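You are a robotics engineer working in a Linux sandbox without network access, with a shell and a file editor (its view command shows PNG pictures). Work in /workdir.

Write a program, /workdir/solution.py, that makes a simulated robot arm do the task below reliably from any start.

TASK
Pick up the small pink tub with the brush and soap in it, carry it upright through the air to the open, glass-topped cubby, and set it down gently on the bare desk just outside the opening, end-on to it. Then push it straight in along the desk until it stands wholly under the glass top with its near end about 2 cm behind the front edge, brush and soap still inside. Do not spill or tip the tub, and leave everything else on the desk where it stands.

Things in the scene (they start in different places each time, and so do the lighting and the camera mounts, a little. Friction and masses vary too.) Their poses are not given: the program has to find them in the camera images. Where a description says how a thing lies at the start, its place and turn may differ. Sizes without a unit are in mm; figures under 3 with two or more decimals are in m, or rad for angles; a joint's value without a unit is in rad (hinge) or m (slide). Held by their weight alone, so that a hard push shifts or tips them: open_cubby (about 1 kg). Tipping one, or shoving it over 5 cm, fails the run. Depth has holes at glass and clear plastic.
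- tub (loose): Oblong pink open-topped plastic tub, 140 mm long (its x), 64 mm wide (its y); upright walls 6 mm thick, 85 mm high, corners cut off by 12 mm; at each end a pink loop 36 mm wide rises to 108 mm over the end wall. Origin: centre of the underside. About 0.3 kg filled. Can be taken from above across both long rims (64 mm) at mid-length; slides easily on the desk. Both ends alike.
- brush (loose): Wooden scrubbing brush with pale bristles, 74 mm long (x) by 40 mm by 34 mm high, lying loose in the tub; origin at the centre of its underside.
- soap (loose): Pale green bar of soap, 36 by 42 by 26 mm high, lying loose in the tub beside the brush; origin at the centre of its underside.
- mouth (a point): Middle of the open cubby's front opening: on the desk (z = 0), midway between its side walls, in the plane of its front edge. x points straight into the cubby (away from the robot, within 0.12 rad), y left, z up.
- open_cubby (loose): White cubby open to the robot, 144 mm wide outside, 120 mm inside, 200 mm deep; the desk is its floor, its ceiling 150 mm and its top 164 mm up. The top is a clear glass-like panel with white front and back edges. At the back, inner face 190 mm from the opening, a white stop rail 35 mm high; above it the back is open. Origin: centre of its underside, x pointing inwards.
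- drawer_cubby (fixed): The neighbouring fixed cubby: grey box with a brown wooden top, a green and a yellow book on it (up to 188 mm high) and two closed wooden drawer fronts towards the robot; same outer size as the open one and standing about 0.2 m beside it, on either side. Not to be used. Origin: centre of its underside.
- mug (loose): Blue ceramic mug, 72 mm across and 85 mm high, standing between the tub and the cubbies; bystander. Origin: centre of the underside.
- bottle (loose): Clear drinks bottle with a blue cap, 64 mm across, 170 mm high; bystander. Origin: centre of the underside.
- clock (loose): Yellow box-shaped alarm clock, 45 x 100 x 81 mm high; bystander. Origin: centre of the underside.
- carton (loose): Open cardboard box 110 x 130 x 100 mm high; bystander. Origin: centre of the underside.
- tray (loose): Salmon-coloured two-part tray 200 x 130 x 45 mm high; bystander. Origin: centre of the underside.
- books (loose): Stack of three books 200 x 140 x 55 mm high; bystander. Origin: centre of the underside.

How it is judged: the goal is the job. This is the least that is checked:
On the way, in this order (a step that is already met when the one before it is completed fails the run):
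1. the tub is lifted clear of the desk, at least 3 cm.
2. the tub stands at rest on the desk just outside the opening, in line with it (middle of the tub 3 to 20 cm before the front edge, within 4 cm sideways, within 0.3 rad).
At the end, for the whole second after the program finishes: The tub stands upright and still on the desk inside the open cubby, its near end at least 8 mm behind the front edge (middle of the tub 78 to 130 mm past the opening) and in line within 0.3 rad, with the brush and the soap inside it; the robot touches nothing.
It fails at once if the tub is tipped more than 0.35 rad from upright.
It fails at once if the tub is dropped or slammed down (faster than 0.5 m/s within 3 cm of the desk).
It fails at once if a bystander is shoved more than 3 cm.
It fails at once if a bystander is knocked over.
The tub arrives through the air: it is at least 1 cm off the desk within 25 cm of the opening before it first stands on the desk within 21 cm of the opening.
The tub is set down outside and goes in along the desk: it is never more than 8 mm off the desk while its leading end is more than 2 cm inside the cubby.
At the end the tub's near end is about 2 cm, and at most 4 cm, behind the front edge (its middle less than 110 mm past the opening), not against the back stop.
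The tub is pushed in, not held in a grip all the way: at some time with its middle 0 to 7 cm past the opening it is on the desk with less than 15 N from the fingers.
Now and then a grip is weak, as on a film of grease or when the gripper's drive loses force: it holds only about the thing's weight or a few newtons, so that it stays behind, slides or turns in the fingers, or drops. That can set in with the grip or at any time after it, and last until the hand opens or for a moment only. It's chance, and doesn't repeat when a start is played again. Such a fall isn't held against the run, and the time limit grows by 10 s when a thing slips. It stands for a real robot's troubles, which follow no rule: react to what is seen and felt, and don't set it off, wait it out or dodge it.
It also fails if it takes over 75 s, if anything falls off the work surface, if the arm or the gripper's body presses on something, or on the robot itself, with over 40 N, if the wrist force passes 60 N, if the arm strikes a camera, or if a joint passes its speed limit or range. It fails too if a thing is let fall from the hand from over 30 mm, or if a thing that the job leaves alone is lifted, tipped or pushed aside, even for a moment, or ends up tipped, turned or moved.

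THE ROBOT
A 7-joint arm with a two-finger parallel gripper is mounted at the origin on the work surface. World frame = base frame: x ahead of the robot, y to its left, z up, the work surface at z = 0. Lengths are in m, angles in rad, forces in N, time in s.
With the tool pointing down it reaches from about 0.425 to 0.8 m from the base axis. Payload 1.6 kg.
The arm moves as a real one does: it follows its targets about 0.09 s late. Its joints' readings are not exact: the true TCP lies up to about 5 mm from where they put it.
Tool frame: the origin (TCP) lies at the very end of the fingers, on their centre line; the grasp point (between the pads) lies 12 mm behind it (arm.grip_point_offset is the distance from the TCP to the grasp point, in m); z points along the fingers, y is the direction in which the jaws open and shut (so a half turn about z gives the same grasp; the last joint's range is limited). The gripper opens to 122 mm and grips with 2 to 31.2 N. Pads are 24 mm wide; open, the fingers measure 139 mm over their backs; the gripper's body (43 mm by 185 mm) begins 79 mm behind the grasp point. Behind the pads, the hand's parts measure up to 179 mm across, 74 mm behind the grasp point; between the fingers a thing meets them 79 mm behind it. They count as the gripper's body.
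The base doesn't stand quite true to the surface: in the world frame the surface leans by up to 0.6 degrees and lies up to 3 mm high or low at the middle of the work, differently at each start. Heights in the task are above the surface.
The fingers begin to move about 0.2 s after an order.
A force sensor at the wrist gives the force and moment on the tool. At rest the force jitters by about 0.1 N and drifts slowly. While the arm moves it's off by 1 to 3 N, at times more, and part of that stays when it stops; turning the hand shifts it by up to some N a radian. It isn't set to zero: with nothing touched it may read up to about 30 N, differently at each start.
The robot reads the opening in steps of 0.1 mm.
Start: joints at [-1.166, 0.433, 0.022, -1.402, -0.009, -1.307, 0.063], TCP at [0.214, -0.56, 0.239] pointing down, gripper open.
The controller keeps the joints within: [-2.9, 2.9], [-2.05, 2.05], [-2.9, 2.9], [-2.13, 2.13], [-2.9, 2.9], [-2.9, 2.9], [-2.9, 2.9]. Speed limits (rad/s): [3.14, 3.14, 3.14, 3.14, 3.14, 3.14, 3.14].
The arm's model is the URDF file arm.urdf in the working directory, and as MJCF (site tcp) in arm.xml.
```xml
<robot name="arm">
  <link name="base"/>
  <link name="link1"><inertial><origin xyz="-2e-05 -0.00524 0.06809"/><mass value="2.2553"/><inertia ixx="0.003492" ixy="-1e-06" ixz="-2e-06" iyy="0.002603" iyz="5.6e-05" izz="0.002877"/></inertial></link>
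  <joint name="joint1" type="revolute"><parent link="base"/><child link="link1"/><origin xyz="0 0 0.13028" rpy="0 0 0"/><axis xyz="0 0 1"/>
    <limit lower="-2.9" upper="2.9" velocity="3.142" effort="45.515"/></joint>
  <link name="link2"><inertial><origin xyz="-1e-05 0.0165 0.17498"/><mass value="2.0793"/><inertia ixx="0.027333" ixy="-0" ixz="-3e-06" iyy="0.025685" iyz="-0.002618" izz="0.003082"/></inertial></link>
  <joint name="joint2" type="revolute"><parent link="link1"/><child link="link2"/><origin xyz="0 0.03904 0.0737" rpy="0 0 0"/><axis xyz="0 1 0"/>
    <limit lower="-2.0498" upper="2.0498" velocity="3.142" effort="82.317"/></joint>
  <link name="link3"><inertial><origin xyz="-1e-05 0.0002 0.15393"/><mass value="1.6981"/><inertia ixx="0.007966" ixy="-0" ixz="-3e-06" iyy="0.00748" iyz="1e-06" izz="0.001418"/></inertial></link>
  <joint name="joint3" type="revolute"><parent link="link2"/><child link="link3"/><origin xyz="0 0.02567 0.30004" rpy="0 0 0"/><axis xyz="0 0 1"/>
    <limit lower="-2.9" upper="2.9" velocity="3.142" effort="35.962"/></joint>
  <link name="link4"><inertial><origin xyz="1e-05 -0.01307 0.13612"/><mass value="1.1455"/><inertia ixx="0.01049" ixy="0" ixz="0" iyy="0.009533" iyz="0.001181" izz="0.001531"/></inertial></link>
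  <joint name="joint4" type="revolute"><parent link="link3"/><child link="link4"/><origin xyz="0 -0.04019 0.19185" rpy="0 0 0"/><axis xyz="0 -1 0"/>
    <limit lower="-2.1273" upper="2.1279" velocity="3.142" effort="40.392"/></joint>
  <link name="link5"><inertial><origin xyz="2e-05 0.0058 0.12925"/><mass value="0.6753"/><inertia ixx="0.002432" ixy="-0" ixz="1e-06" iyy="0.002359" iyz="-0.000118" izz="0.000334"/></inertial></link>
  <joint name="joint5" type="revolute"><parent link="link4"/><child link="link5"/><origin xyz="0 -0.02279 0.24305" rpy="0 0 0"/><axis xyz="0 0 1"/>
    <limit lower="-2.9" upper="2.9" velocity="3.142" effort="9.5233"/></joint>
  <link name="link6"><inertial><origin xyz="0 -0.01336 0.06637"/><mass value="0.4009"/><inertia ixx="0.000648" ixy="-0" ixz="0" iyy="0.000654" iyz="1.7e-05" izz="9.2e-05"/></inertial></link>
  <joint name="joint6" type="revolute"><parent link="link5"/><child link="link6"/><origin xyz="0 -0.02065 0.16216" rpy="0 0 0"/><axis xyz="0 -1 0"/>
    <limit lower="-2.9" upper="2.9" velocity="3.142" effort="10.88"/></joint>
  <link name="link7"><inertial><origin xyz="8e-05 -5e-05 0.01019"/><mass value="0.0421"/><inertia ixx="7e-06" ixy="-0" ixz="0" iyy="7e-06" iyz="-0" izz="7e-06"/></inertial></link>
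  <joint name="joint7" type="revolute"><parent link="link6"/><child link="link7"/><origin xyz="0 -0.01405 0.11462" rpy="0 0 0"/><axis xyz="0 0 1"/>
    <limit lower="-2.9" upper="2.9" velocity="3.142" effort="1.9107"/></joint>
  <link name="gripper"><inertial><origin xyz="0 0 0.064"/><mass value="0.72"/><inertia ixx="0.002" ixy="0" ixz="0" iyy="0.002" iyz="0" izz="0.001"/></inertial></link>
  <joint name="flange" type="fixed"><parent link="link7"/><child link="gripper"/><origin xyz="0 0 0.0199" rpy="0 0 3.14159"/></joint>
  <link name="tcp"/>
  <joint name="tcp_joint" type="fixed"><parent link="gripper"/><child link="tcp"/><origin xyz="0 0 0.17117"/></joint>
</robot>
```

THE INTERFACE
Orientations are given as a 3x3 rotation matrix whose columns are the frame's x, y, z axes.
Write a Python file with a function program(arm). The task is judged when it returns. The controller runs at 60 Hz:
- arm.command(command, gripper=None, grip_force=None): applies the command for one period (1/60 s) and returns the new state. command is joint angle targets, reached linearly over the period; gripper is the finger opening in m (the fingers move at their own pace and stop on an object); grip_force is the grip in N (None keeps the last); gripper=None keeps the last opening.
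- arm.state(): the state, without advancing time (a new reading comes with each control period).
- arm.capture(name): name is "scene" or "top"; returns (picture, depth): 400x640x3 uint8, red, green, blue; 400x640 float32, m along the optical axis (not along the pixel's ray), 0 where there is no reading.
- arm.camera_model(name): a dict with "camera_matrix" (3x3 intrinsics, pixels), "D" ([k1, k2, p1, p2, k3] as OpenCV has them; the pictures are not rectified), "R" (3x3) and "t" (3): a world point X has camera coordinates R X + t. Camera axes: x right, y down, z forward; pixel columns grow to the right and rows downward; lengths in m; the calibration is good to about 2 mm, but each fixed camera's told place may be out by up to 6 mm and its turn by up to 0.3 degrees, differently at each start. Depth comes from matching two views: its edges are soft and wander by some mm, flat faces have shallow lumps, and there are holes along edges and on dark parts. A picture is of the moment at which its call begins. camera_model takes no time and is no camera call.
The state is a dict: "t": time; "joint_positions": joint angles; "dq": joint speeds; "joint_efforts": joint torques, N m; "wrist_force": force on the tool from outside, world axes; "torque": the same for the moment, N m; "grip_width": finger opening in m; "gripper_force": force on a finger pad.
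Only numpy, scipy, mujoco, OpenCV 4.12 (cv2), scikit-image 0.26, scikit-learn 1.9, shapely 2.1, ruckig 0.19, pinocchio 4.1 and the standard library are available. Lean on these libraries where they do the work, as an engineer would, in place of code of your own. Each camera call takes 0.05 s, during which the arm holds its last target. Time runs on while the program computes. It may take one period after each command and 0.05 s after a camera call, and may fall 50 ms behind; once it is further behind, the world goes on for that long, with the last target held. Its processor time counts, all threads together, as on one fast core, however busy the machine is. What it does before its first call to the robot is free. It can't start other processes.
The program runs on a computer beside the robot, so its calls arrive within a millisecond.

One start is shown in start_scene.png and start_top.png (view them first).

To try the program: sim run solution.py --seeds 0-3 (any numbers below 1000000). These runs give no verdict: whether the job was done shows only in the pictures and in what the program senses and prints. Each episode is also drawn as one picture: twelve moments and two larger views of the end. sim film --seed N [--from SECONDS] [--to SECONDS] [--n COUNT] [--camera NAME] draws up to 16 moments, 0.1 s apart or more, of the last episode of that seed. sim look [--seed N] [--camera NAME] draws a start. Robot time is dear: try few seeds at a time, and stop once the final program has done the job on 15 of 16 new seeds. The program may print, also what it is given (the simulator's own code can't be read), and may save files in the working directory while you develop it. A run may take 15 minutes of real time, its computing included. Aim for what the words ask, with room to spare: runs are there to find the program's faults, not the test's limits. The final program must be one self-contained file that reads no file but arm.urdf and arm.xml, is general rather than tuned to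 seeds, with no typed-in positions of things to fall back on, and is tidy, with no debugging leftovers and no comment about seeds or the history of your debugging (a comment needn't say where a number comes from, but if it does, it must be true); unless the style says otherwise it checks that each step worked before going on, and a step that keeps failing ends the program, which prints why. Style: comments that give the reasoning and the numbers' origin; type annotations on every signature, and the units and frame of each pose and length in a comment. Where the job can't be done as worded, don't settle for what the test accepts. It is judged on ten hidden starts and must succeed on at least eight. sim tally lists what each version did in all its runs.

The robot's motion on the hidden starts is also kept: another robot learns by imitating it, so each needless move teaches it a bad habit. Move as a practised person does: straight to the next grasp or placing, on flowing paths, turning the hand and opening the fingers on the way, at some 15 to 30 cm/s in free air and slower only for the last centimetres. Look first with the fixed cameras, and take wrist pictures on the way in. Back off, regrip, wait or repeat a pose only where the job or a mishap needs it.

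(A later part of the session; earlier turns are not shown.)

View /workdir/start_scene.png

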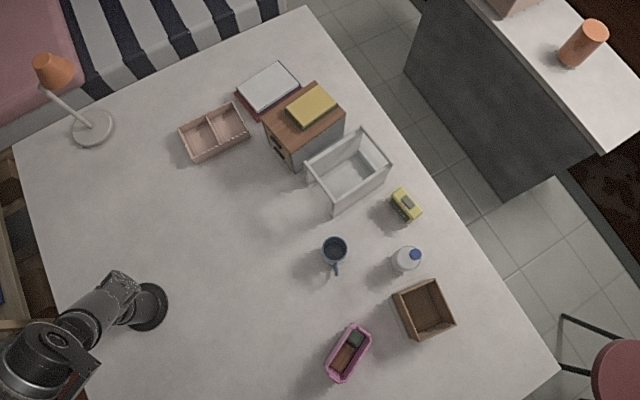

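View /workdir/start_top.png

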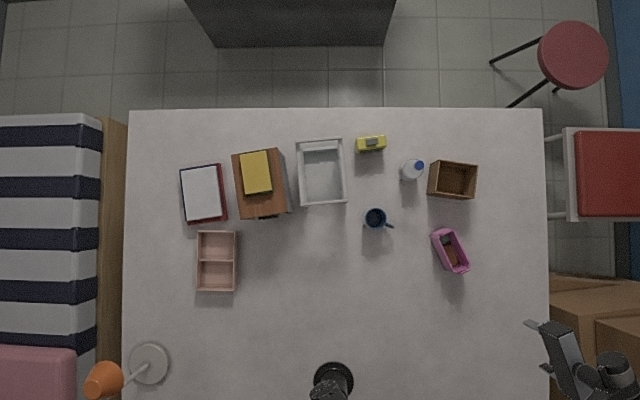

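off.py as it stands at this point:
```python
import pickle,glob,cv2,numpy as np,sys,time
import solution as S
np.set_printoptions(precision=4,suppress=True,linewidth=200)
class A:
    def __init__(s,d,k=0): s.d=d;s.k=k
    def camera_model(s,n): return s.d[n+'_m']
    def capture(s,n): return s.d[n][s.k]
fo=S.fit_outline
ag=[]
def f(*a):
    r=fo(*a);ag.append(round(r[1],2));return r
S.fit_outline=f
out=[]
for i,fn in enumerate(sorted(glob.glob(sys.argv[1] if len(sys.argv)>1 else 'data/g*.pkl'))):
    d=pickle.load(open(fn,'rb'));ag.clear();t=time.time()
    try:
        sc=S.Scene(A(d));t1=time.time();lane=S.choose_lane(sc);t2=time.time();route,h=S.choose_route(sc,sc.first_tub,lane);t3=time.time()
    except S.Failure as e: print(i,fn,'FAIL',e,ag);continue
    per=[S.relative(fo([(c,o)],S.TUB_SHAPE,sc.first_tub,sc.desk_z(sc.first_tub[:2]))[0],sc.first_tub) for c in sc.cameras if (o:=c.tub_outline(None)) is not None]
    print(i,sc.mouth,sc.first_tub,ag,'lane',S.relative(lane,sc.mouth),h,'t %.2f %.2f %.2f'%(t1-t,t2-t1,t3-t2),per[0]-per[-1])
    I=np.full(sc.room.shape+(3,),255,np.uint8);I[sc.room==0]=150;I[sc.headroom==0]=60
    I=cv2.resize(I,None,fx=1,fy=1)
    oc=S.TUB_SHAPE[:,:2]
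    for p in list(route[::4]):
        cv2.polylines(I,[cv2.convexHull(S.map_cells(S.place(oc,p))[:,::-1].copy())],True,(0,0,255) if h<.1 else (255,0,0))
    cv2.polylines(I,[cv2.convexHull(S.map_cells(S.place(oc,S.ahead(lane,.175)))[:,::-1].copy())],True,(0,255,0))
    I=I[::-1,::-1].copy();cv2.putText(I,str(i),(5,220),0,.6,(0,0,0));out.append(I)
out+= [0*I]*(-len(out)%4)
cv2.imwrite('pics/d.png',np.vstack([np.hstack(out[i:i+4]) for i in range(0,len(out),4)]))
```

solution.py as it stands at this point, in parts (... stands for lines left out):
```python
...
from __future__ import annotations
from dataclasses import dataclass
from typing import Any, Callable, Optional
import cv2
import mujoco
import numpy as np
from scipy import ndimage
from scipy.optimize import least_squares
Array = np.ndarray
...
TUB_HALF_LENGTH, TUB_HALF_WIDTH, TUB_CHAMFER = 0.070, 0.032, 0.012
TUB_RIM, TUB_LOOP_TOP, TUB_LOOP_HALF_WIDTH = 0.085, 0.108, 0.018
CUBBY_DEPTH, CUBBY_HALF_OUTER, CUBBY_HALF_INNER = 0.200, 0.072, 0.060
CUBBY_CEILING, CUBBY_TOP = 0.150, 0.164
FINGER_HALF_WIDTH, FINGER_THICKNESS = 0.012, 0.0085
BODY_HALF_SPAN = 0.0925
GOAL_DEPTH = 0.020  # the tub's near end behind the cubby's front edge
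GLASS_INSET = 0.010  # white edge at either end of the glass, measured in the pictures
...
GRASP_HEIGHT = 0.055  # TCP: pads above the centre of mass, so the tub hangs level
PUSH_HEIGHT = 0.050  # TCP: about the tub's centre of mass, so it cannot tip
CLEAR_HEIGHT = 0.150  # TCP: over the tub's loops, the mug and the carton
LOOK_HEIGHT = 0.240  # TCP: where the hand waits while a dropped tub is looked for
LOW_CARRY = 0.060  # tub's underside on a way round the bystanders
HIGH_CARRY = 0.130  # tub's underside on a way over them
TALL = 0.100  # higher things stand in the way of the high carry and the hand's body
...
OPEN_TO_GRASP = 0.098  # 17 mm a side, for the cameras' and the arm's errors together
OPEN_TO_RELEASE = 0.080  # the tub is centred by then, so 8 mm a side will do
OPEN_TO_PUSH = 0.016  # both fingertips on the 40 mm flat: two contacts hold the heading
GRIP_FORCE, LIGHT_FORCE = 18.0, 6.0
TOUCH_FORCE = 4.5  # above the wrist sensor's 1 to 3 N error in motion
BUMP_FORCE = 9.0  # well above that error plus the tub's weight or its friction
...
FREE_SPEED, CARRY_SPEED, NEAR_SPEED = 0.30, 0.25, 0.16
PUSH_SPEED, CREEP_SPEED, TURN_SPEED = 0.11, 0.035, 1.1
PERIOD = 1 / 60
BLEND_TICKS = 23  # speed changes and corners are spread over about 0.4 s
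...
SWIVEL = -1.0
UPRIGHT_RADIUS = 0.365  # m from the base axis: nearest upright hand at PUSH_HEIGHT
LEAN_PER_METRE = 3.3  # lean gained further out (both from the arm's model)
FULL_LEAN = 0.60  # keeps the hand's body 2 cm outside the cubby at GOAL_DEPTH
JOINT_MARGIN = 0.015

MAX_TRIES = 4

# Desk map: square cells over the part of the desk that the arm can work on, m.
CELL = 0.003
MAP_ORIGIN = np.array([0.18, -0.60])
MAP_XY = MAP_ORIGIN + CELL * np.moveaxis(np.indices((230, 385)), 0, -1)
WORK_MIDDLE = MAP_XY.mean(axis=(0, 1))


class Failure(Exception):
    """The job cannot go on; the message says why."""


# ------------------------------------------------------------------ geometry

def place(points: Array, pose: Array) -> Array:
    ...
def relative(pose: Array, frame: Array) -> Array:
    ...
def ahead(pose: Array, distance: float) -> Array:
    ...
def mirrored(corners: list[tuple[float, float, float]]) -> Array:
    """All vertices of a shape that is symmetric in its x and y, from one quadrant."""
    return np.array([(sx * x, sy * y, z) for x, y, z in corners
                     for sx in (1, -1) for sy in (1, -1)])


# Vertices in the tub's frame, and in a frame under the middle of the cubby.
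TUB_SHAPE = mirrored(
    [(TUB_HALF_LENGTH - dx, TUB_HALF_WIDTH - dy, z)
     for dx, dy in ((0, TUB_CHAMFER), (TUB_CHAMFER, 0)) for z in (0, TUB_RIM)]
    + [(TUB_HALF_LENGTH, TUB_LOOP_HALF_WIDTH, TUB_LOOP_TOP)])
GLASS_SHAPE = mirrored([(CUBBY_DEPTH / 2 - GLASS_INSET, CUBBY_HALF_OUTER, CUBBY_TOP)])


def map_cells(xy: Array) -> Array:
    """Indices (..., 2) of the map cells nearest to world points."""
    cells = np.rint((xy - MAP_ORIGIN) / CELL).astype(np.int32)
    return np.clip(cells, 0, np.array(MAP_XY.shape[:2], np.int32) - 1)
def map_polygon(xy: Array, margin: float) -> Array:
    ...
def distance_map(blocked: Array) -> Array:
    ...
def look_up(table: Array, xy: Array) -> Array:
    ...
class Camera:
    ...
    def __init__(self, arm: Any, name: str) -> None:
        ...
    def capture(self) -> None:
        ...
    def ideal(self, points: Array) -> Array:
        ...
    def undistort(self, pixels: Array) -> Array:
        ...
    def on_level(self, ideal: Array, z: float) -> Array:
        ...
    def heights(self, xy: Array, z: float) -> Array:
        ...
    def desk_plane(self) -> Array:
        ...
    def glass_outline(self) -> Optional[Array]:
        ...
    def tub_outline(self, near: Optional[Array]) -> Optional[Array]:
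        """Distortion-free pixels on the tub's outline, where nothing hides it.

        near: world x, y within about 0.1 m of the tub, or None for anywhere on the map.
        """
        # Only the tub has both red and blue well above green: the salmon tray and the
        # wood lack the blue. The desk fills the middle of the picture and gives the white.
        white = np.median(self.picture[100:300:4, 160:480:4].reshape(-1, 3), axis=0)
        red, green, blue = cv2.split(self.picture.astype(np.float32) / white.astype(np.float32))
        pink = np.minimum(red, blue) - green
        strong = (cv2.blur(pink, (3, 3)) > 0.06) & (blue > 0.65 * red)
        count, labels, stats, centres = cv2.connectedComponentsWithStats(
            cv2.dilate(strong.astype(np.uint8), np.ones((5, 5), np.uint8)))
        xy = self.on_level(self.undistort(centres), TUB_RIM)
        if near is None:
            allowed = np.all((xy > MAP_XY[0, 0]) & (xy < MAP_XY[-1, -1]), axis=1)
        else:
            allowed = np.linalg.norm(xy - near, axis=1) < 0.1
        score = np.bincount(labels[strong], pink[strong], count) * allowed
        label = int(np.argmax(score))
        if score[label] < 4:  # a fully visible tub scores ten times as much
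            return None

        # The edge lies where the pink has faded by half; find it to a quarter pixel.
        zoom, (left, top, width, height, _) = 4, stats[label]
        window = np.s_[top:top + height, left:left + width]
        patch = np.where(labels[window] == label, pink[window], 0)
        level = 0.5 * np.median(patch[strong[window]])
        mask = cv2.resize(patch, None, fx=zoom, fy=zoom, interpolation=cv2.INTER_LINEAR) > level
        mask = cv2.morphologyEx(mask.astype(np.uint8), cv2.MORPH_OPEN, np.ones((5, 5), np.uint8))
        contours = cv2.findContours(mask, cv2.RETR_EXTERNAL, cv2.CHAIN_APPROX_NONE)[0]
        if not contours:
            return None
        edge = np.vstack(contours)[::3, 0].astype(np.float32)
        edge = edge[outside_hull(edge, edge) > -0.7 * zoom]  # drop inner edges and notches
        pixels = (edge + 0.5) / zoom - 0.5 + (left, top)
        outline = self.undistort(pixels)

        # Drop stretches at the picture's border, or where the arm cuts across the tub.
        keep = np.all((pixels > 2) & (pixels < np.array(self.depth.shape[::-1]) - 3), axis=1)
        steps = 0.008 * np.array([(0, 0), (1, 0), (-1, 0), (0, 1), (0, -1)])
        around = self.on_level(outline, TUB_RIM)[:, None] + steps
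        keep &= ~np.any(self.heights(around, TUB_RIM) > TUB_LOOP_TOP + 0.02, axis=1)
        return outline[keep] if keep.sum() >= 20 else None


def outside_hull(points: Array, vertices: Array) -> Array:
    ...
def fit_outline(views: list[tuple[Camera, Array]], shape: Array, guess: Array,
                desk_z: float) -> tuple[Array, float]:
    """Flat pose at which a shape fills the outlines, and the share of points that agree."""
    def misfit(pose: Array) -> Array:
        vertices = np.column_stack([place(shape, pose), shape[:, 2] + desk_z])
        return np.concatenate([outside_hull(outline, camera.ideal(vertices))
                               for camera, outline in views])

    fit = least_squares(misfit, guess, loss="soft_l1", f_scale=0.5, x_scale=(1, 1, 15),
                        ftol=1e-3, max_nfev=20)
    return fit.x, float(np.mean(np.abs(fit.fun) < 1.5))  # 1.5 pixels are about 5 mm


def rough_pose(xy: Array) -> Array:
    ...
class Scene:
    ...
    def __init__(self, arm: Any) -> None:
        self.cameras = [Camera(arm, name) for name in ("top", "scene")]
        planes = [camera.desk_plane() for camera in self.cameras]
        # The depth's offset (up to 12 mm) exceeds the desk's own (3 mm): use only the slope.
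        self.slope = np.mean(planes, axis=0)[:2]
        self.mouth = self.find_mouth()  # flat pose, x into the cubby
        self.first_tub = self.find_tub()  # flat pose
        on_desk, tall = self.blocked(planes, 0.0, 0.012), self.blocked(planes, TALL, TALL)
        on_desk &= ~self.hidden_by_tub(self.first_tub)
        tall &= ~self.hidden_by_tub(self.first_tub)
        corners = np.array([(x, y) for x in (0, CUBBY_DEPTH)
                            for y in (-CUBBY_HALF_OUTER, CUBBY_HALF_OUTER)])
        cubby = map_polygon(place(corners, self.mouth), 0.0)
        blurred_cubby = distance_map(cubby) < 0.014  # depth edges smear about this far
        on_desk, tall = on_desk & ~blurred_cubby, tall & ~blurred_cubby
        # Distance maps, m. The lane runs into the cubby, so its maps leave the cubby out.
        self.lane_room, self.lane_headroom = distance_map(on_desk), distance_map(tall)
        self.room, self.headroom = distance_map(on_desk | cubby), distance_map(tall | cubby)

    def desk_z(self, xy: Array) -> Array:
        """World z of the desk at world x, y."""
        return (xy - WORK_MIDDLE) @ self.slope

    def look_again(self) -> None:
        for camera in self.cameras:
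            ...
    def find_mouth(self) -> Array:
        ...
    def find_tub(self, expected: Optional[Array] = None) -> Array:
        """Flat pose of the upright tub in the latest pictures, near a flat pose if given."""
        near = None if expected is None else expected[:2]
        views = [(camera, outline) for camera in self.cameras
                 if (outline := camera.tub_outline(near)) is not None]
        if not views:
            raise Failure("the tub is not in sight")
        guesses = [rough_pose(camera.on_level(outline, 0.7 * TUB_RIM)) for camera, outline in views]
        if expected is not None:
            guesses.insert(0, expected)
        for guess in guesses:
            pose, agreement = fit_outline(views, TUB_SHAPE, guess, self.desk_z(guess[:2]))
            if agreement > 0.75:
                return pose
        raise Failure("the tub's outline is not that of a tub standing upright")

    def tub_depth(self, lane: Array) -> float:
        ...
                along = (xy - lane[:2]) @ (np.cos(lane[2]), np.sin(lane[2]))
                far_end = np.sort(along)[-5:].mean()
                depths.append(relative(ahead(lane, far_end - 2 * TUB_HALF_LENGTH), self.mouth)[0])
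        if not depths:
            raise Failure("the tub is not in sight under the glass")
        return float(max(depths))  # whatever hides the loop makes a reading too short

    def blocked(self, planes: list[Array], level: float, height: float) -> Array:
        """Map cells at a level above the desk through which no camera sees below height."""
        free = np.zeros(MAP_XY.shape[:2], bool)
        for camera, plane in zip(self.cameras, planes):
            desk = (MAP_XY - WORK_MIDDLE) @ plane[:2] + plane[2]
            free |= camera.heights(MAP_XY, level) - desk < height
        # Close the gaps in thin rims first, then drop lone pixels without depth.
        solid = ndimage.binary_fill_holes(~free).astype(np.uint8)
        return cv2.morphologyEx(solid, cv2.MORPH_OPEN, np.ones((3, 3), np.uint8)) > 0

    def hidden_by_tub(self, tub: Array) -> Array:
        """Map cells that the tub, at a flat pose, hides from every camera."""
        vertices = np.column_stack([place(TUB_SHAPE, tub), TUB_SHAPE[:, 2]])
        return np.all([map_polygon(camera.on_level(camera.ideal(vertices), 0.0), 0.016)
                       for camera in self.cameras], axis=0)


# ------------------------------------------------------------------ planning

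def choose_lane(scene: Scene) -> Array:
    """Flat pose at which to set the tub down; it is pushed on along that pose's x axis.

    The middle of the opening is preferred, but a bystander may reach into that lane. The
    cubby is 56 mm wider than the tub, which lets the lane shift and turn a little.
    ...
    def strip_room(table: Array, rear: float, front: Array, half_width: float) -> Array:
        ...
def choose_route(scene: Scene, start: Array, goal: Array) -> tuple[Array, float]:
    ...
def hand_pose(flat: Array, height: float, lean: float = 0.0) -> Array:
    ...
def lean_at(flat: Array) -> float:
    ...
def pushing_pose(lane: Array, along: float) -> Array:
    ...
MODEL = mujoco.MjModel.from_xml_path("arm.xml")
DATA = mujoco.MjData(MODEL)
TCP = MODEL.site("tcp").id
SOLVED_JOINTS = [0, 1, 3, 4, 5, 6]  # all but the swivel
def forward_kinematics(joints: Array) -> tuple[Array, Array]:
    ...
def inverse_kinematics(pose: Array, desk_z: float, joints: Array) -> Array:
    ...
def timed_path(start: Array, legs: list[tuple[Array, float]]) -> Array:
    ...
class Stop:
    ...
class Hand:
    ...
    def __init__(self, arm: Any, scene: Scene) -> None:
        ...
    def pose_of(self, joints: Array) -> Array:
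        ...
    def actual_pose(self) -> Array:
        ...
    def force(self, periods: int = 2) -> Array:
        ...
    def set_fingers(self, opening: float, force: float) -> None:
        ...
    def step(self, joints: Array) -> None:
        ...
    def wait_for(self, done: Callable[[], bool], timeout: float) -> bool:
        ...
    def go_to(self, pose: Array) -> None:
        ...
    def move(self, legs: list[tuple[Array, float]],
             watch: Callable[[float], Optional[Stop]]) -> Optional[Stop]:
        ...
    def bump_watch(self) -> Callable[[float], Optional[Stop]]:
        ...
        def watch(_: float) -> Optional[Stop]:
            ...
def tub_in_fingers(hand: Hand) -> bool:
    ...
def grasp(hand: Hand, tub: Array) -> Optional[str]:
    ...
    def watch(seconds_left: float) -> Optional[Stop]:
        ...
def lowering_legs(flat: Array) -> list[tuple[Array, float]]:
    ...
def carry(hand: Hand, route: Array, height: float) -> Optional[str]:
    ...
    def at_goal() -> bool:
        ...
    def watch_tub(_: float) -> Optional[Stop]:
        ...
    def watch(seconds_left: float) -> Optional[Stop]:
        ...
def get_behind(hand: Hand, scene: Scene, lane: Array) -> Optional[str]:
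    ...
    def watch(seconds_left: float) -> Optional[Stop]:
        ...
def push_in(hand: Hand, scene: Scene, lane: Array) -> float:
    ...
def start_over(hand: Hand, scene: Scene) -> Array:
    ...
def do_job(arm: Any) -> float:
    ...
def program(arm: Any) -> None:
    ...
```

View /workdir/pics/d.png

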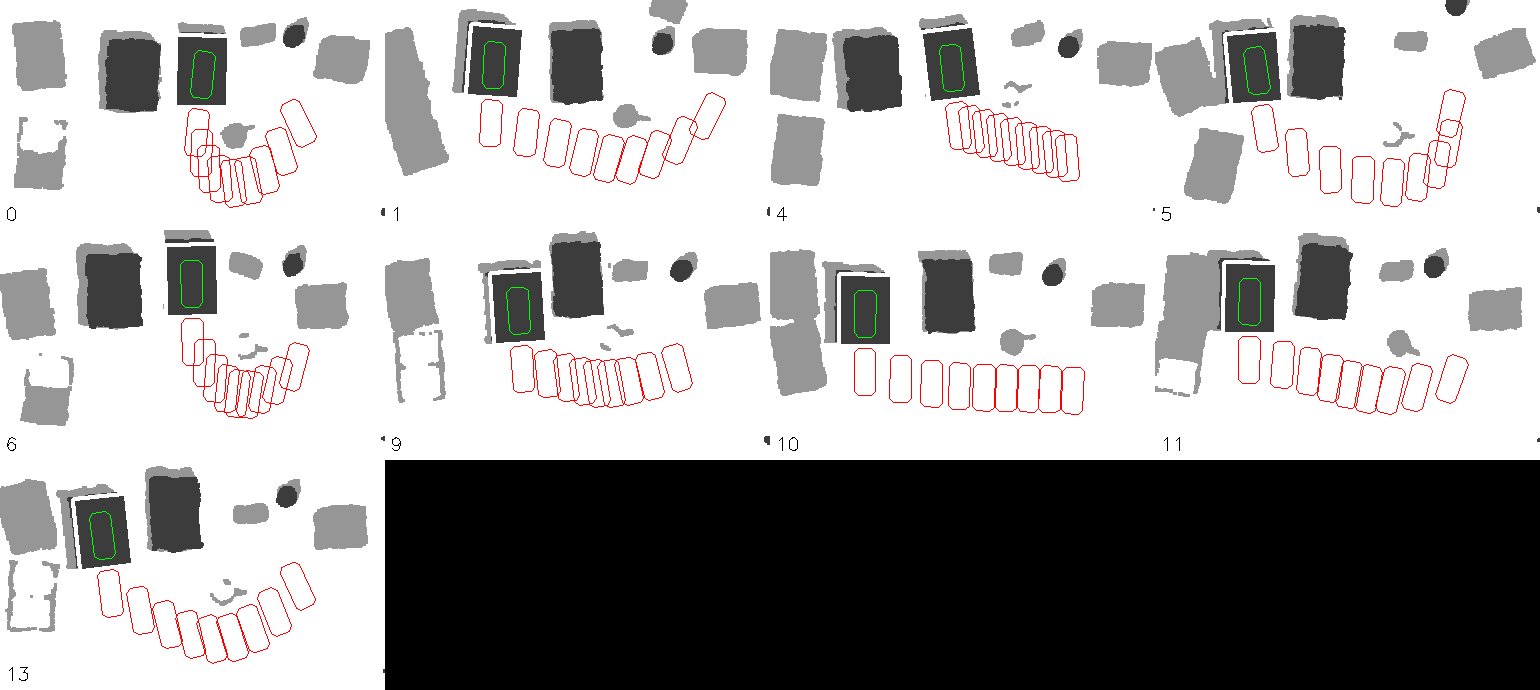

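```bash
cd /workdir; cat > off2.py <<'E'
exec(open('off.py').read().split("out=[]")[0])
def draw(c,o,pose,dz):
    K=c.matrix
    def px(ideal):
        n=ideal/K[0,0];s=1+c.distortion[0]*(n**2).sum(1,keepdims=True);return n*s*K[0,0]+K[:2,2]
    V=px(c.ideal(np.c_[S.place(S.TUB_SHAPE,pose),S.TUB_SHAPE[:,2]+dz]));cu,cv=V.mean(0).astype(int)-38
    I=cv2.resize(np.pad(c.picture,((80,80),(80,80),(0,0)))[cv+80:cv+156,cu+80:cu+156],None,fx=4,fy=4,interpolation=cv2.INTER_NEAREST)
    T=lambda p:((p-(cu,cv)+.5)*4-.5).round().astype(np.int32)
    cv2.polylines(I,[cv2.convexHull(T(V))],True,(255,255,0))
    if o is not None:
        for p in T(px(o)): cv2.circle(I,tuple(map(int,p)),1,(0,0,255),-1)
    return I
if __name__=='__main__':
  out=[]
  for i,fn in enumerate(sorted(glob.glob('data/g*.pkl'))[:12]):
    d=pickle.load(open(fn,'rb'));sc=S.Scene.__new__(S.Scene);sc.cameras=[S.Camera(A(d),n) for n in('top','scene')];sc.slope=np.mean([c.desk_plane() for c in sc.cameras],0)[:2];sc.find_mouth()
    v=[(c,c.tub_outline(None)) for c in sc.cameras];g=S.rough_pose(v[0][0].on_level(v[0][1],.06));p,a=fo(v,S.TUB_SHAPE,g,sc.desk_z(g[:2]))
    out+=[draw(c,o,p,sc.desk_z(g[:2])) for c,o in v]
  cv2.imwrite('pics/d.png',np.vstack([np.hstack(out[i:i+6]) for i in range(0,len(out),6)])[...,::-1])
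E
python off2.py
```

View /workdir/pics/d.png

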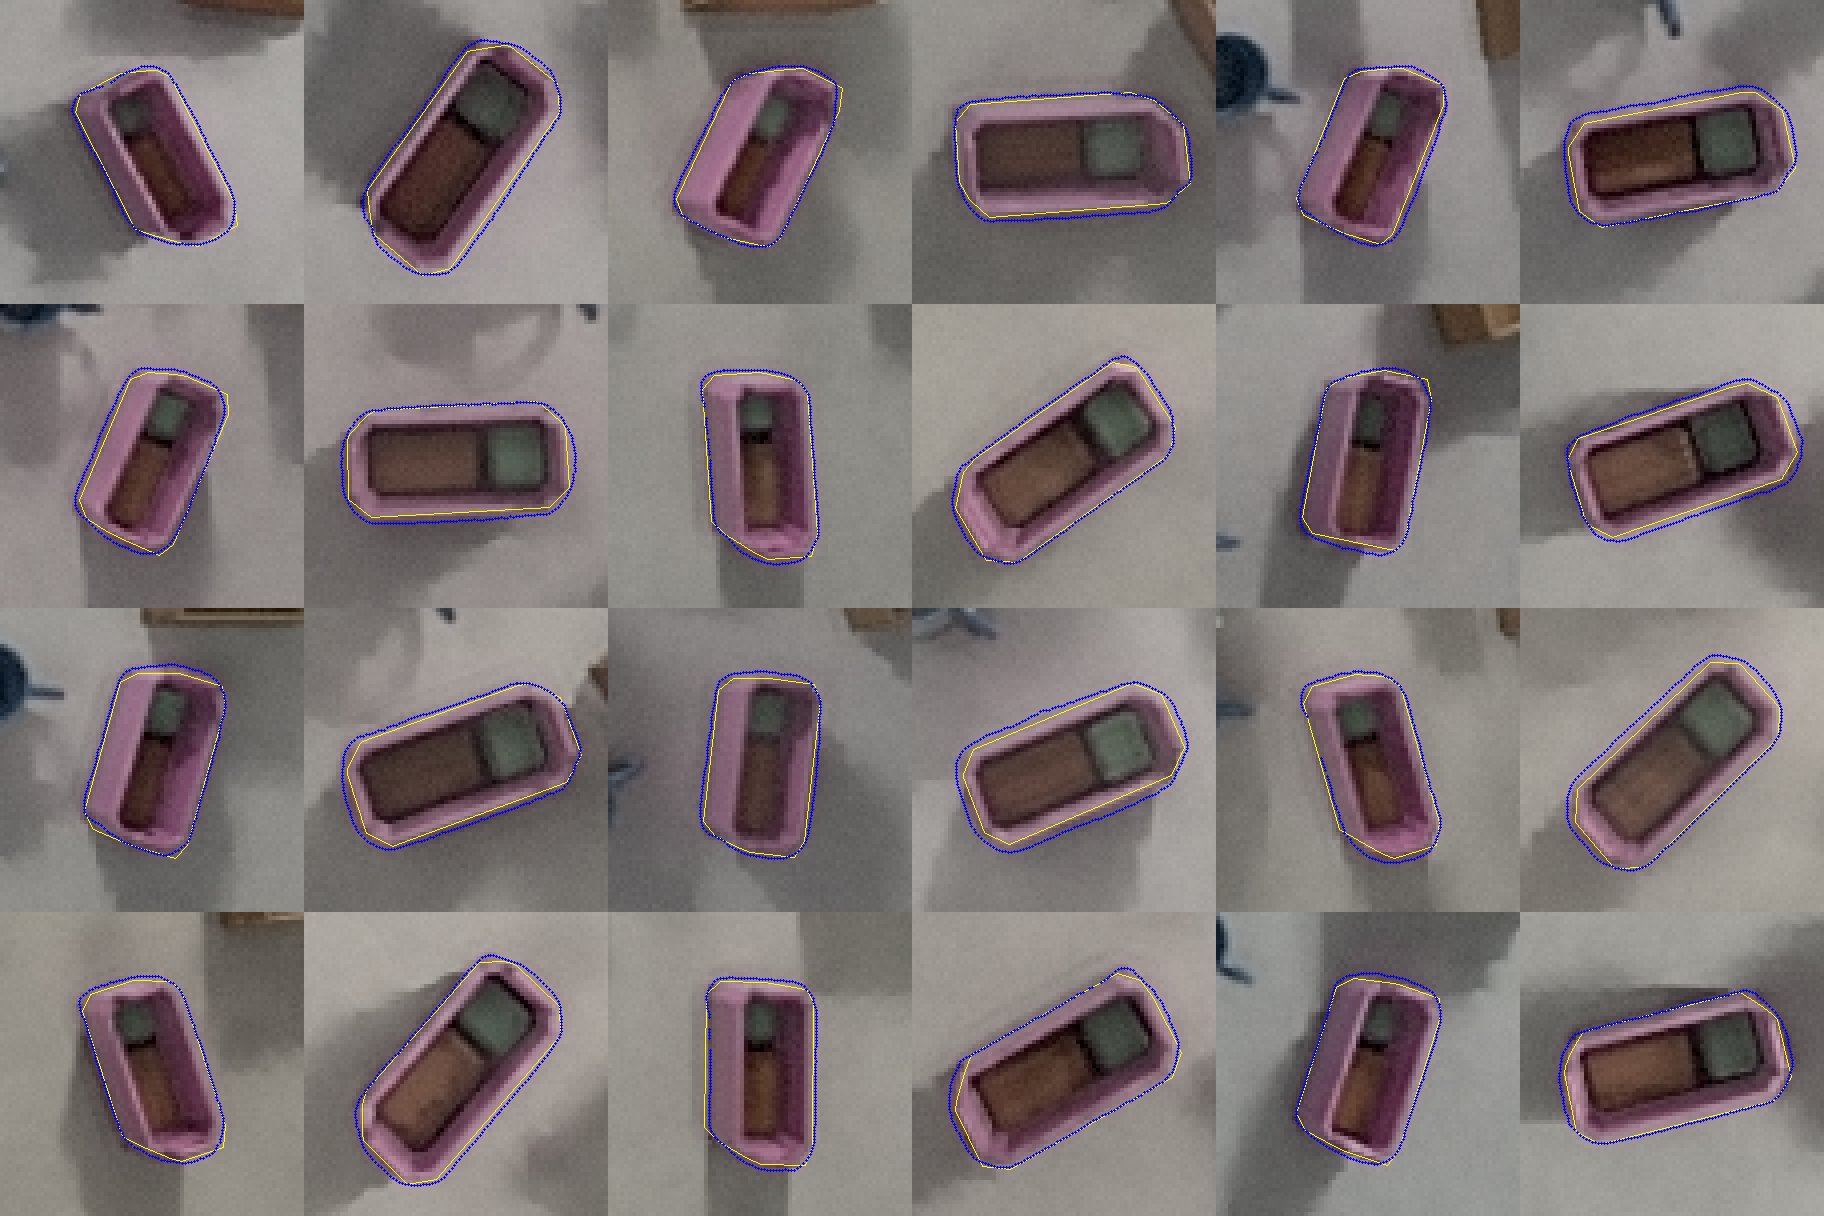

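```bash
cd /workdir; python - <<'E'
s=open('solution.py').read()
s=s.replace("level = 0.5 * np.median(patch[strong[window]])","level = 0.55 * np.percentile(patch[strong[window]], 85)")
s=s.replace("# The edge lies where the pink has faded by half; find it to a quarter pixel.","# The edge lies where the full pink has faded by about half; find it between pixels.")
a=s.index("        free = np.zeros(MAP_XY.shape[:2], bool)");b=s.index("    def hidden_by_tub")
s=s[:a]+'''        blocked = np.ones(MAP_XY.shape[:2], np.uint8)
        kernel = np.ones((3, 3), np.uint8)
        for camera, plane in zip(self.cameras, planes):
            desk = (MAP_XY - WORK_MIDDLE) @ plane[:2] + plane[2]
            free = camera.heights(MAP_XY, level) - desk < height
            # The floor of a mug or a tray reads as desk: fill whatever a rim encloses.
            rims = cv2.morphologyEx((~free).astype(np.uint8), cv2.MORPH_CLOSE, kernel)
            blocked &= ndimage.binary_fill_holes(rims)
        return cv2.morphologyEx(blocked, cv2.MORPH_OPEN, kernel) > 0  # drops lone depth holes

'''+s[b:]
open('solution.py','w').write(s)
E
sed -i 's/^    I=np.full/    print("   bias",[round(float(np.median(S.outside_hull(c.tub_outline(None),c.ideal(np.c_[S.place(S.TUB_SHAPE,sc.first_tub),S.TUB_SHAPE[:,2]+sc.desk_z(sc.first_tub[:2])])))),2) for c in sc.cameras])\n    I=np.full/' off.py; python off.py
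```

View /workdir/pics/d.png

```text
0 [ 0.555  -0.0521 -0.012 ] [ 0.4989 -0.3407  0.4522] [1.0, 0.99, 0.98] lane [-0.0993  0.024  -0.12  ] 0.06 t 0.25 0.00 0.01 [ 0.0009 -0.0005 -0.012 ]
   bias [-0.34, 0.14]
1 [ 0.5834  0.2313 -0.0824] [ 0.5202 -0.4152 -0.4841] [1.0, 0.99, 0.95] lane [-0.085   0.0005  0.03  ] 0.06 t 0.18 0.00 0.01 [ 0.0007  0.0023 -0.0036]
   bias [-0.71, -0.01]
2 [0.572  0.2171 0.0319] [ 0.4958 -0.313  -0.3902] [0.89, 0.95, 0.88] lane [-0.085  -0.0025  0.03  ] 0.06 t 0.07 0.00 0.01 [ 0.0019 -0.0054  0.0074]
   bias [-0.32, 0.44]
3 [ 0.538  -0.0038 -0.0318] [ 0.4369 -0.2892 -0.4098] [0.97, 1.0, 0.92] lane [-0.085 -0.     0.   ] 0.06 t 0.08 0.00 0.01 [-0.0005  0.0047  0.0163]
   bias [0.1, 0.35]
4 [ 0.5752 -0.0026  0.1174] [ 0.3946 -0.3389  0.0865] [0.92, 0.97, 0.91] lane [-0.085 -0.     0.   ] 0.06 t 0.08 0.00 0.01 [-0.0005 -0.0005  0.0087]
   bias [-0.16, -0.22]
5 [0.5656 0.2474 0.0779] [ 0.5282 -0.3343 -0.2264] [0.95, 0.99, 0.98] lane [-0.0848 -0.0171  0.06  ] 0.06 t 0.08 0.00 0.01 [-0.0036  0.0009 -0.0312]
   bias [-0.41, 0.51]
6 [ 0.617  -0.0236  0.0173] [ 0.4573 -0.3299 -0.2723] [1.0, 0.98, 0.93] lane [-0.085  0.     0.   ] 0.06 t 0.10 0.00 0.01 [0.006  0.0009 0.0121]
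   bias [-0.46, 0.32]
7 [0.5453 0.2248 0.0719] [ 0.5061 -0.295  -0.1139] [0.98, 0.98, 0.77] lane [-0.0847 -0.0136  0.09  ] 0.06 t 0.07 0.00 0.01 [0.0036 0.0012 0.0014]
   bias [-0.2, 1.16]
8 [ 0.5751 -0.0605 -0.0202] [ 0.463  -0.281   0.2878] [1.0, 0.93, 0.89] lane [-0.1291  0.0306 -0.12  ] 0.06 t 0.07 0.00 0.01 [-0.0012 -0.0022 -0.0033]
   bias [-0.06, 0.58]
9 [0.5361 0.1458 0.0678] [ 0.4542 -0.3239  0.2762] [0.96, 0.98, 0.99] lane [-0.085  0.     0.   ] 0.06 t 0.07 0.00 0.01 [ 0.0012  0.001  -0.0118]
   bias [-0.44, 0.09]
10 [ 0.5273  0.268  -0.008 ] [ 0.3856 -0.354  -0.042 ] [0.96, 0.99, 0.87] lane [-0.085  0.     0.   ] 0.06 t 0.07 0.00 0.01 [ 0.001  -0.0027  0.0166]
   bias [-0.03, -0.63]
11 [ 0.5635  0.27   -0.0135] [ 0.4211 -0.3369 -0.3238] [0.94, 0.99, 1.0] lane [-0.085 -0.     0.   ] 0.06 t 0.08 0.00 0.01 [ 0.0018 -0.0002 -0.0014]
   bias [-0.27, -0.18]
12 [ 0.6043 -0.0418  0.1005] [ 0.5312 -0.3025 -0.3453] [1.0, 0.95, 0.96] lane [-0.0998  0.012  -0.06  ] 0.06 t 0.07 0.00 0.01 [0.0035 0.0021 0.0068]
   bias [-0.22, 0.54]
13 [0.5521 0.2334 0.1078] [ 0.4898 -0.3397  0.4234] [0.94, 0.98, 0.99] lane [-0.0848 -0.0081  0.06  ] 0.06 t 0.06 0.00 0.01 [ 0.0017 -0.0029 -0.017 ]
   bias [-0.17, 0.04]
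```

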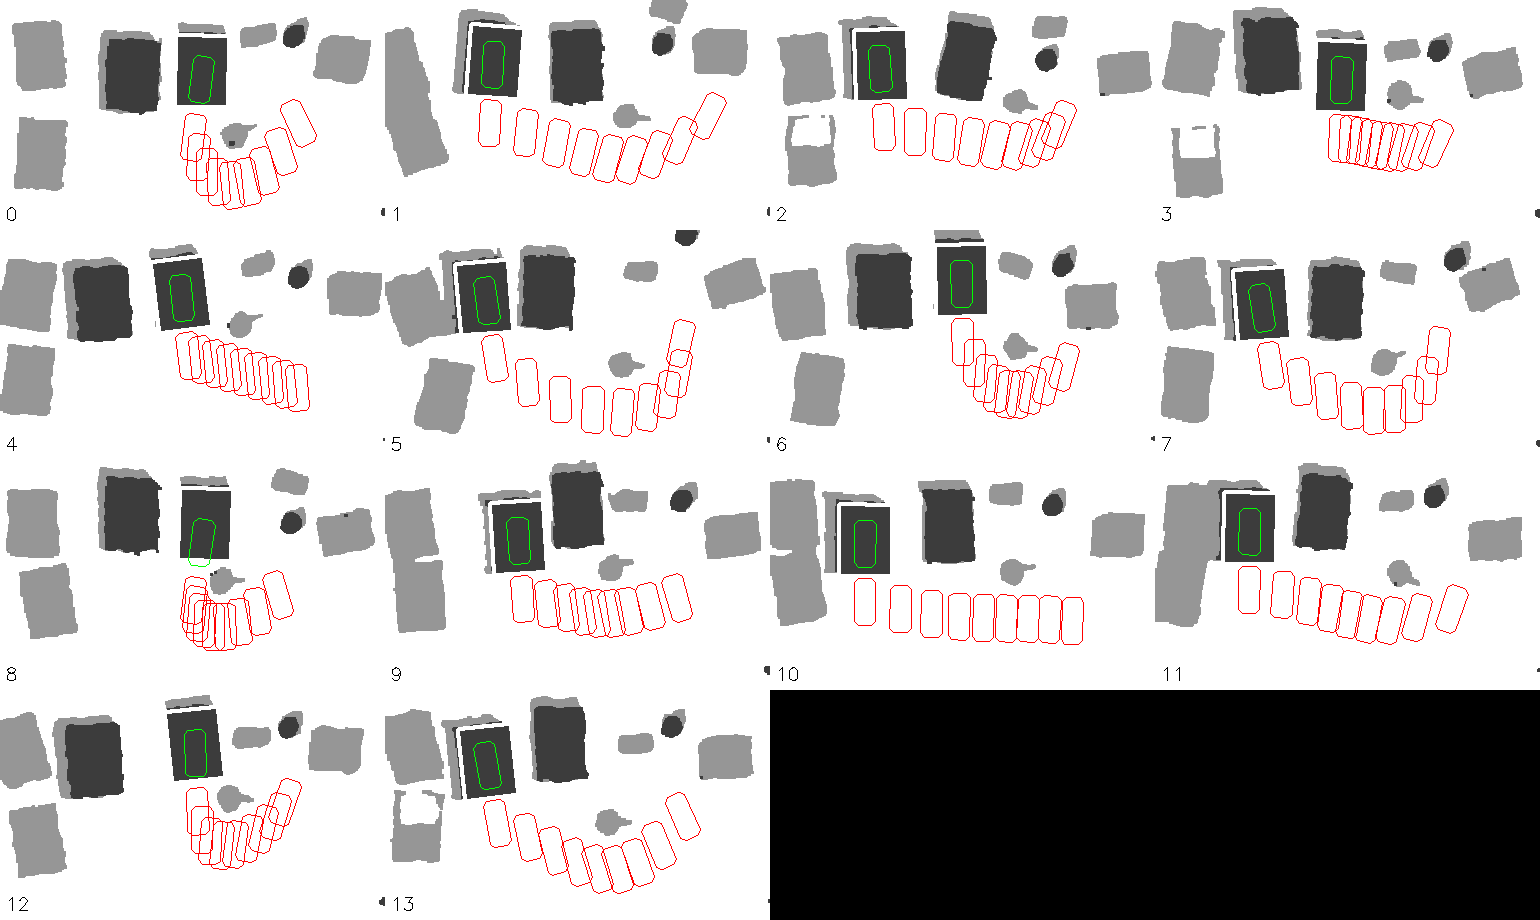

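```bash
cd /workdir; python - <<'E'
s=open('solution.py').read()
a=s.index("        on_desk, tall = self.blocked(");b=s.index("    def desk_z")
s=s[:a]+'''        middle = ahead(self.mouth, CUBBY_DEPTH / 2)
        cubby = map_polygon(place(CUBBY_SHAPE, middle), 0.0)

        def others(level: float, height: float, least_size: float) -> Array:
            return (self.blocked(planes, level, height, least_size)
                    & ~self.hidden_by(TUB_SHAPE, self.first_tub, level)
                    & ~self.hidden_by(CUBBY_SHAPE, middle, level))

        # Depth holes on a mug's rim would pass for thin tall things; real ones are broad.
        on_desk, tall = others(0.0, 0.012, 0.009), others(TALL, TALL, 0.027)
        # Distance maps, m. The lane runs into the cubby, so its maps leave the cubby out.
        self.lane_room, self.lane_headroom = distance_map(on_desk), distance_map(tall)
        self.room, self.headroom = distance_map(on_desk | cubby), distance_map(tall | cubby)

'''+s[b:]
a=s.index("    def blocked(");b=s.index("# ------------------------------------------------------------------ planning")
s=s[:a]+'''    def blocked(self, planes: list[Array], level: float, height: float,
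                least_size: float) -> Array:
        """Map cells at a level above the desk through which no camera sees below height."""
        blocked = np.ones(MAP_XY.shape[:2], np.uint8)
        for camera, plane in zip(self.cameras, planes):
            desk = (MAP_XY - WORK_MIDDLE) @ plane[:2] + plane[2]
            free = camera.heights(MAP_XY, level) - desk < height
            # The floor of a mug or a tray reads as desk: fill whatever a rim encloses.
            rims = cv2.morphologyEx((~free).astype(np.uint8), cv2.MORPH_CLOSE,
                                    np.ones((3, 3), np.uint8))
            blocked &= ndimage.binary_fill_holes(rims)
        size = round(least_size / CELL)
        return cv2.morphologyEx(blocked, cv2.MORPH_OPEN, np.ones((size, size), np.uint8)) > 0

    def hidden_by(self, shape: Array, pose: Array, level: float) -> Array:
        """Map cells at a level that a shape at a flat pose hides from every camera."""
        vertices = np.column_stack([place(shape, pose), np.maximum(shape[:, 2], level)])
        return np.all([map_polygon(camera.on_level(camera.ideal(vertices), level), DEPTH_SMEAR)
                       for camera in self.cameras], axis=0)


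'''+s[b:]
s=s.replace("GLASS_SHAPE = mirrored(","CUBBY_SHAPE = mirrored([(CUBBY_DEPTH / 2, CUBBY_HALF_OUTER, z) for z in (0, CUBBY_TOP)])\nGLASS_SHAPE = mirrored(",1)
s=s.replace("WORK_MIDDLE = MAP_XY.mean(axis=(0, 1))\n","WORK_MIDDLE = MAP_XY.mean(axis=(0, 1))\nDEPTH_SMEAR = 0.015  # the furthest that a thing's soft edge spreads in the depth pictures\n")
s=s.replace("np.abs(fit.fun) < 1.5))  # 1.5 pixels are about 5 mm","np.abs(fit.fun) < 2))  # 2 pixels are about 6 mm").replace("agreement > 0.75","agreement > 0.7")
open('solution.py','w').write(s)
E
python off.py | grep -v bias | cut -c1-140
cat > wrap_tail.py <<'E'

import pickle as _p, time as _t
class _Log:
    def __init__(s,arm): s.a=arm;s.L=[];s.C=[];s.M={}
    def state(s): return s.a.state()
    def camera_model(s,n): s.M[n]=s.a.camera_model(n);return s.a.camera_model(n)
    def capture(s,n): t=s.a.state()['t'];r=s.a.capture(n);s.C.append((t,n,r));return r
    def command(s,c,gripper=None,grip_force=None):
        st=s.a.command(c,gripper=gripper,grip_force=grip_force);s.L.append((np.array(c),gripper,st));return st
_prog=program
_ft=Scene.find_tub
def _ft2(self,expected=None):
    r=_ft(self,expected)
    print('tub',r.round(4),'' if expected is None else ('rel lane',relative(r,expected).round(4)));return r
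Scene.find_tub=_ft2
_cr=choose_route
def choose_route(sc,a,b):
    r=_cr(sc,a,b);print('mouth',sc.mouth.round(3),'lane',relative(b,sc.mouth).round(3),'h',r[1]);return r
_td=Scene.tub_depth
def _td2(self,l):
    r=_td(self,l);cs=self.cameras;o=[]
    for c in cs:
        self.cameras=[c]
        try:o.append(round(_td(self,l),4))
        except Failure:o.append(None)
    self.cameras=cs;print('depth',o);return r
Scene.tub_depth=_td2
def program(arm):
    l=_Log(arm)
    try:_prog(l)
    finally:
        for n in('top','scene'): l.capture(n)
        fn='data/r%d.pkl'%int(_t.time()*1000);print(fn);_p.dump((l.L,l.C,l.M),open(fn,'wb'))
E
cat solution.py wrap_tail.py > dbg.py; sim run dbg.py --seeds 0-1
```

```text
0 [ 0.555  -0.0521 -0.012 ] [ 0.4989 -0.3407  0.4522] [1.0, 1.0, 1.0] lane [-0.0847  0.0136 -0.09  ] 0.06 t 0.16 0.00 0.01 [ 0.0009 -0.0005 
1 [ 0.5834  0.2313 -0.0824] [ 0.5202 -0.4152 -0.4841] [1.0, 1.0, 0.97] lane [-0.085  0.     0.   ] 0.06 t 0.34 0.00 0.01 [ 0.0007  0.0023 -0
2 [0.572  0.2171 0.0319] [ 0.4958 -0.313  -0.3902] [0.9, 0.99, 0.98] lane [-0.085  0.     0.   ] 0.06 t 0.10 0.00 0.01 [ 0.0019 -0.0054  0.0
3 [ 0.538  -0.0038 -0.0318] [ 0.4369 -0.2892 -0.4098] [0.97, 1.0, 0.96] lane [-0.085 -0.     0.   ] 0.06 t 0.07 0.00 0.01 [-0.0005  0.0047  
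4 [ 0.5752 -0.0026  0.1174] [ 0.3946 -0.3389  0.0865] [0.94, 0.99, 0.93] lane [-0.085 -0.     0.   ] 0.06 t 0.07 0.00 0.01 [-0.0005 -0.0005 
5 [0.5656 0.2474 0.0779] [ 0.5282 -0.3343 -0.2264] [0.97, 1.0, 1.0] lane [-0.0848 -0.0171  0.06  ] 0.06 t 0.11 0.00 0.01 [-0.0036  0.0009 -0
6 [ 0.617  -0.0236  0.0173] [ 0.4573 -0.3299 -0.2723] [1.0, 1.0, 0.98] lane [-0.085  0.     0.   ] 0.06 t 0.08 0.00 0.01 [0.006  0.0009 0.01
7 [0.5453 0.2248 0.0719] [ 0.5061 -0.295  -0.1139] [0.98, 0.98, 0.97] lane [-0.085  0.     0.   ] 0.06 t 0.08 0.00 0.01 [0.0036 0.0012 0.001
8 [ 0.5751 -0.0605 -0.0202] [ 0.463  -0.281   0.2878] [1.0, 0.96, 0.9] lane [-0.1291  0.0306 -0.12  ] 0.06 t 0.09 0.00 0.01 [-0.0012 -0.0022
9 [0.5361 0.1458 0.0678] [ 0.4542 -0.3239  0.2762] [0.96, 0.99, 1.0] lane [-0.085  0.     0.   ] 0.06 t 0.09 0.00 0.01 [ 0.0012  0.001  -0.0
10 [ 0.5273  0.268  -0.008 ] [ 0.3856 -0.354  -0.042 ] [0.96, 1.0, 0.92] lane [-0.085  0.     0.   ] 0.06 t 0.09 0.00 0.01 [ 0.001  -0.0027 
11 [ 0.5635  0.27   -0.0135] [ 0.4211 -0.3369 -0.3238] [0.95, 1.0, 1.0] lane [-0.085 -0.     0.   ] 0.06 t 0.08 0.00 0.01 [ 0.0018 -0.0002 -
12 [ 0.6043 -0.0418  0.1005] [ 0.5312 -0.3025 -0.3453] [1.0, 0.97, 0.98] lane [-0.0998  0.012  -0.06  ] 0.06 t 0.07 0.00 0.01 [0.0035 0.0021
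13 [0.5521 0.2334 0.1078] [ 0.4898 -0.3397  0.4234] [0.95, 0.99, 1.0] lane [-0.085 -0.     0.   ] 0.06 t 0.06 0.00 0.01 [ 0.0017 -0.0029 -0.
seed 0: ran (12.71 s, 0.31 s of it while the program computed)
  peaks (forces smoothed over 0.04 s; joint_speed as a share of its limit): {'wrist_N': 5.21, 'joint_speed': 0.51}
  printed:
    tub [ 0.5203 -0.4151 -0.484 ] 
    mouth [ 0.583  0.231 -0.081] lane [-0.085  0.     0.   ] h 0.06
    tub [ 0.4979  0.2372 -0.0534] ('rel lane', array([-0.0008, -0.0009,  0.0279]))
    depth [0.0266, 0.0243]
    done: the tub's near end is 27 mm behind the front edge
    data/r1799216129436.pkl
seed 1: ran (14.17 s, 0.37 s of it while the program computed)
  peaks (forces smoothed over 0.04 s; joint_speed as a share of its limit): {'wrist_N': 7.96, 'joint_speed': 0.37}
  printed:
    tub [ 0.4988 -0.3406  0.4508] 
    mouth [ 0.555 -0.052 -0.012] lane [-0.085  0.003  0.   ] h 0.06
    2.2 s: the hand ran into something
    tub [ 0.4994 -0.3407  0.455 ] 
    mouth [ 0.555 -0.052 -0.012] lane [-0.085  0.003  0.   ] h 0.06
    tub [ 0.4688 -0.0472 -0.0236] ('rel lane', array([-0.0011,  0.0009, -0.0115]))
    depth [0.0195, 0.0162]
    done: the tub's near end is 19 mm behind the front edge
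    data/r1799216130860.pkl
seed 0 drawn, picture: /workdir/pics/film_17_0.png
seed 1 drawn, picture: /workdir/pics/film_17_1.png
2 run
```

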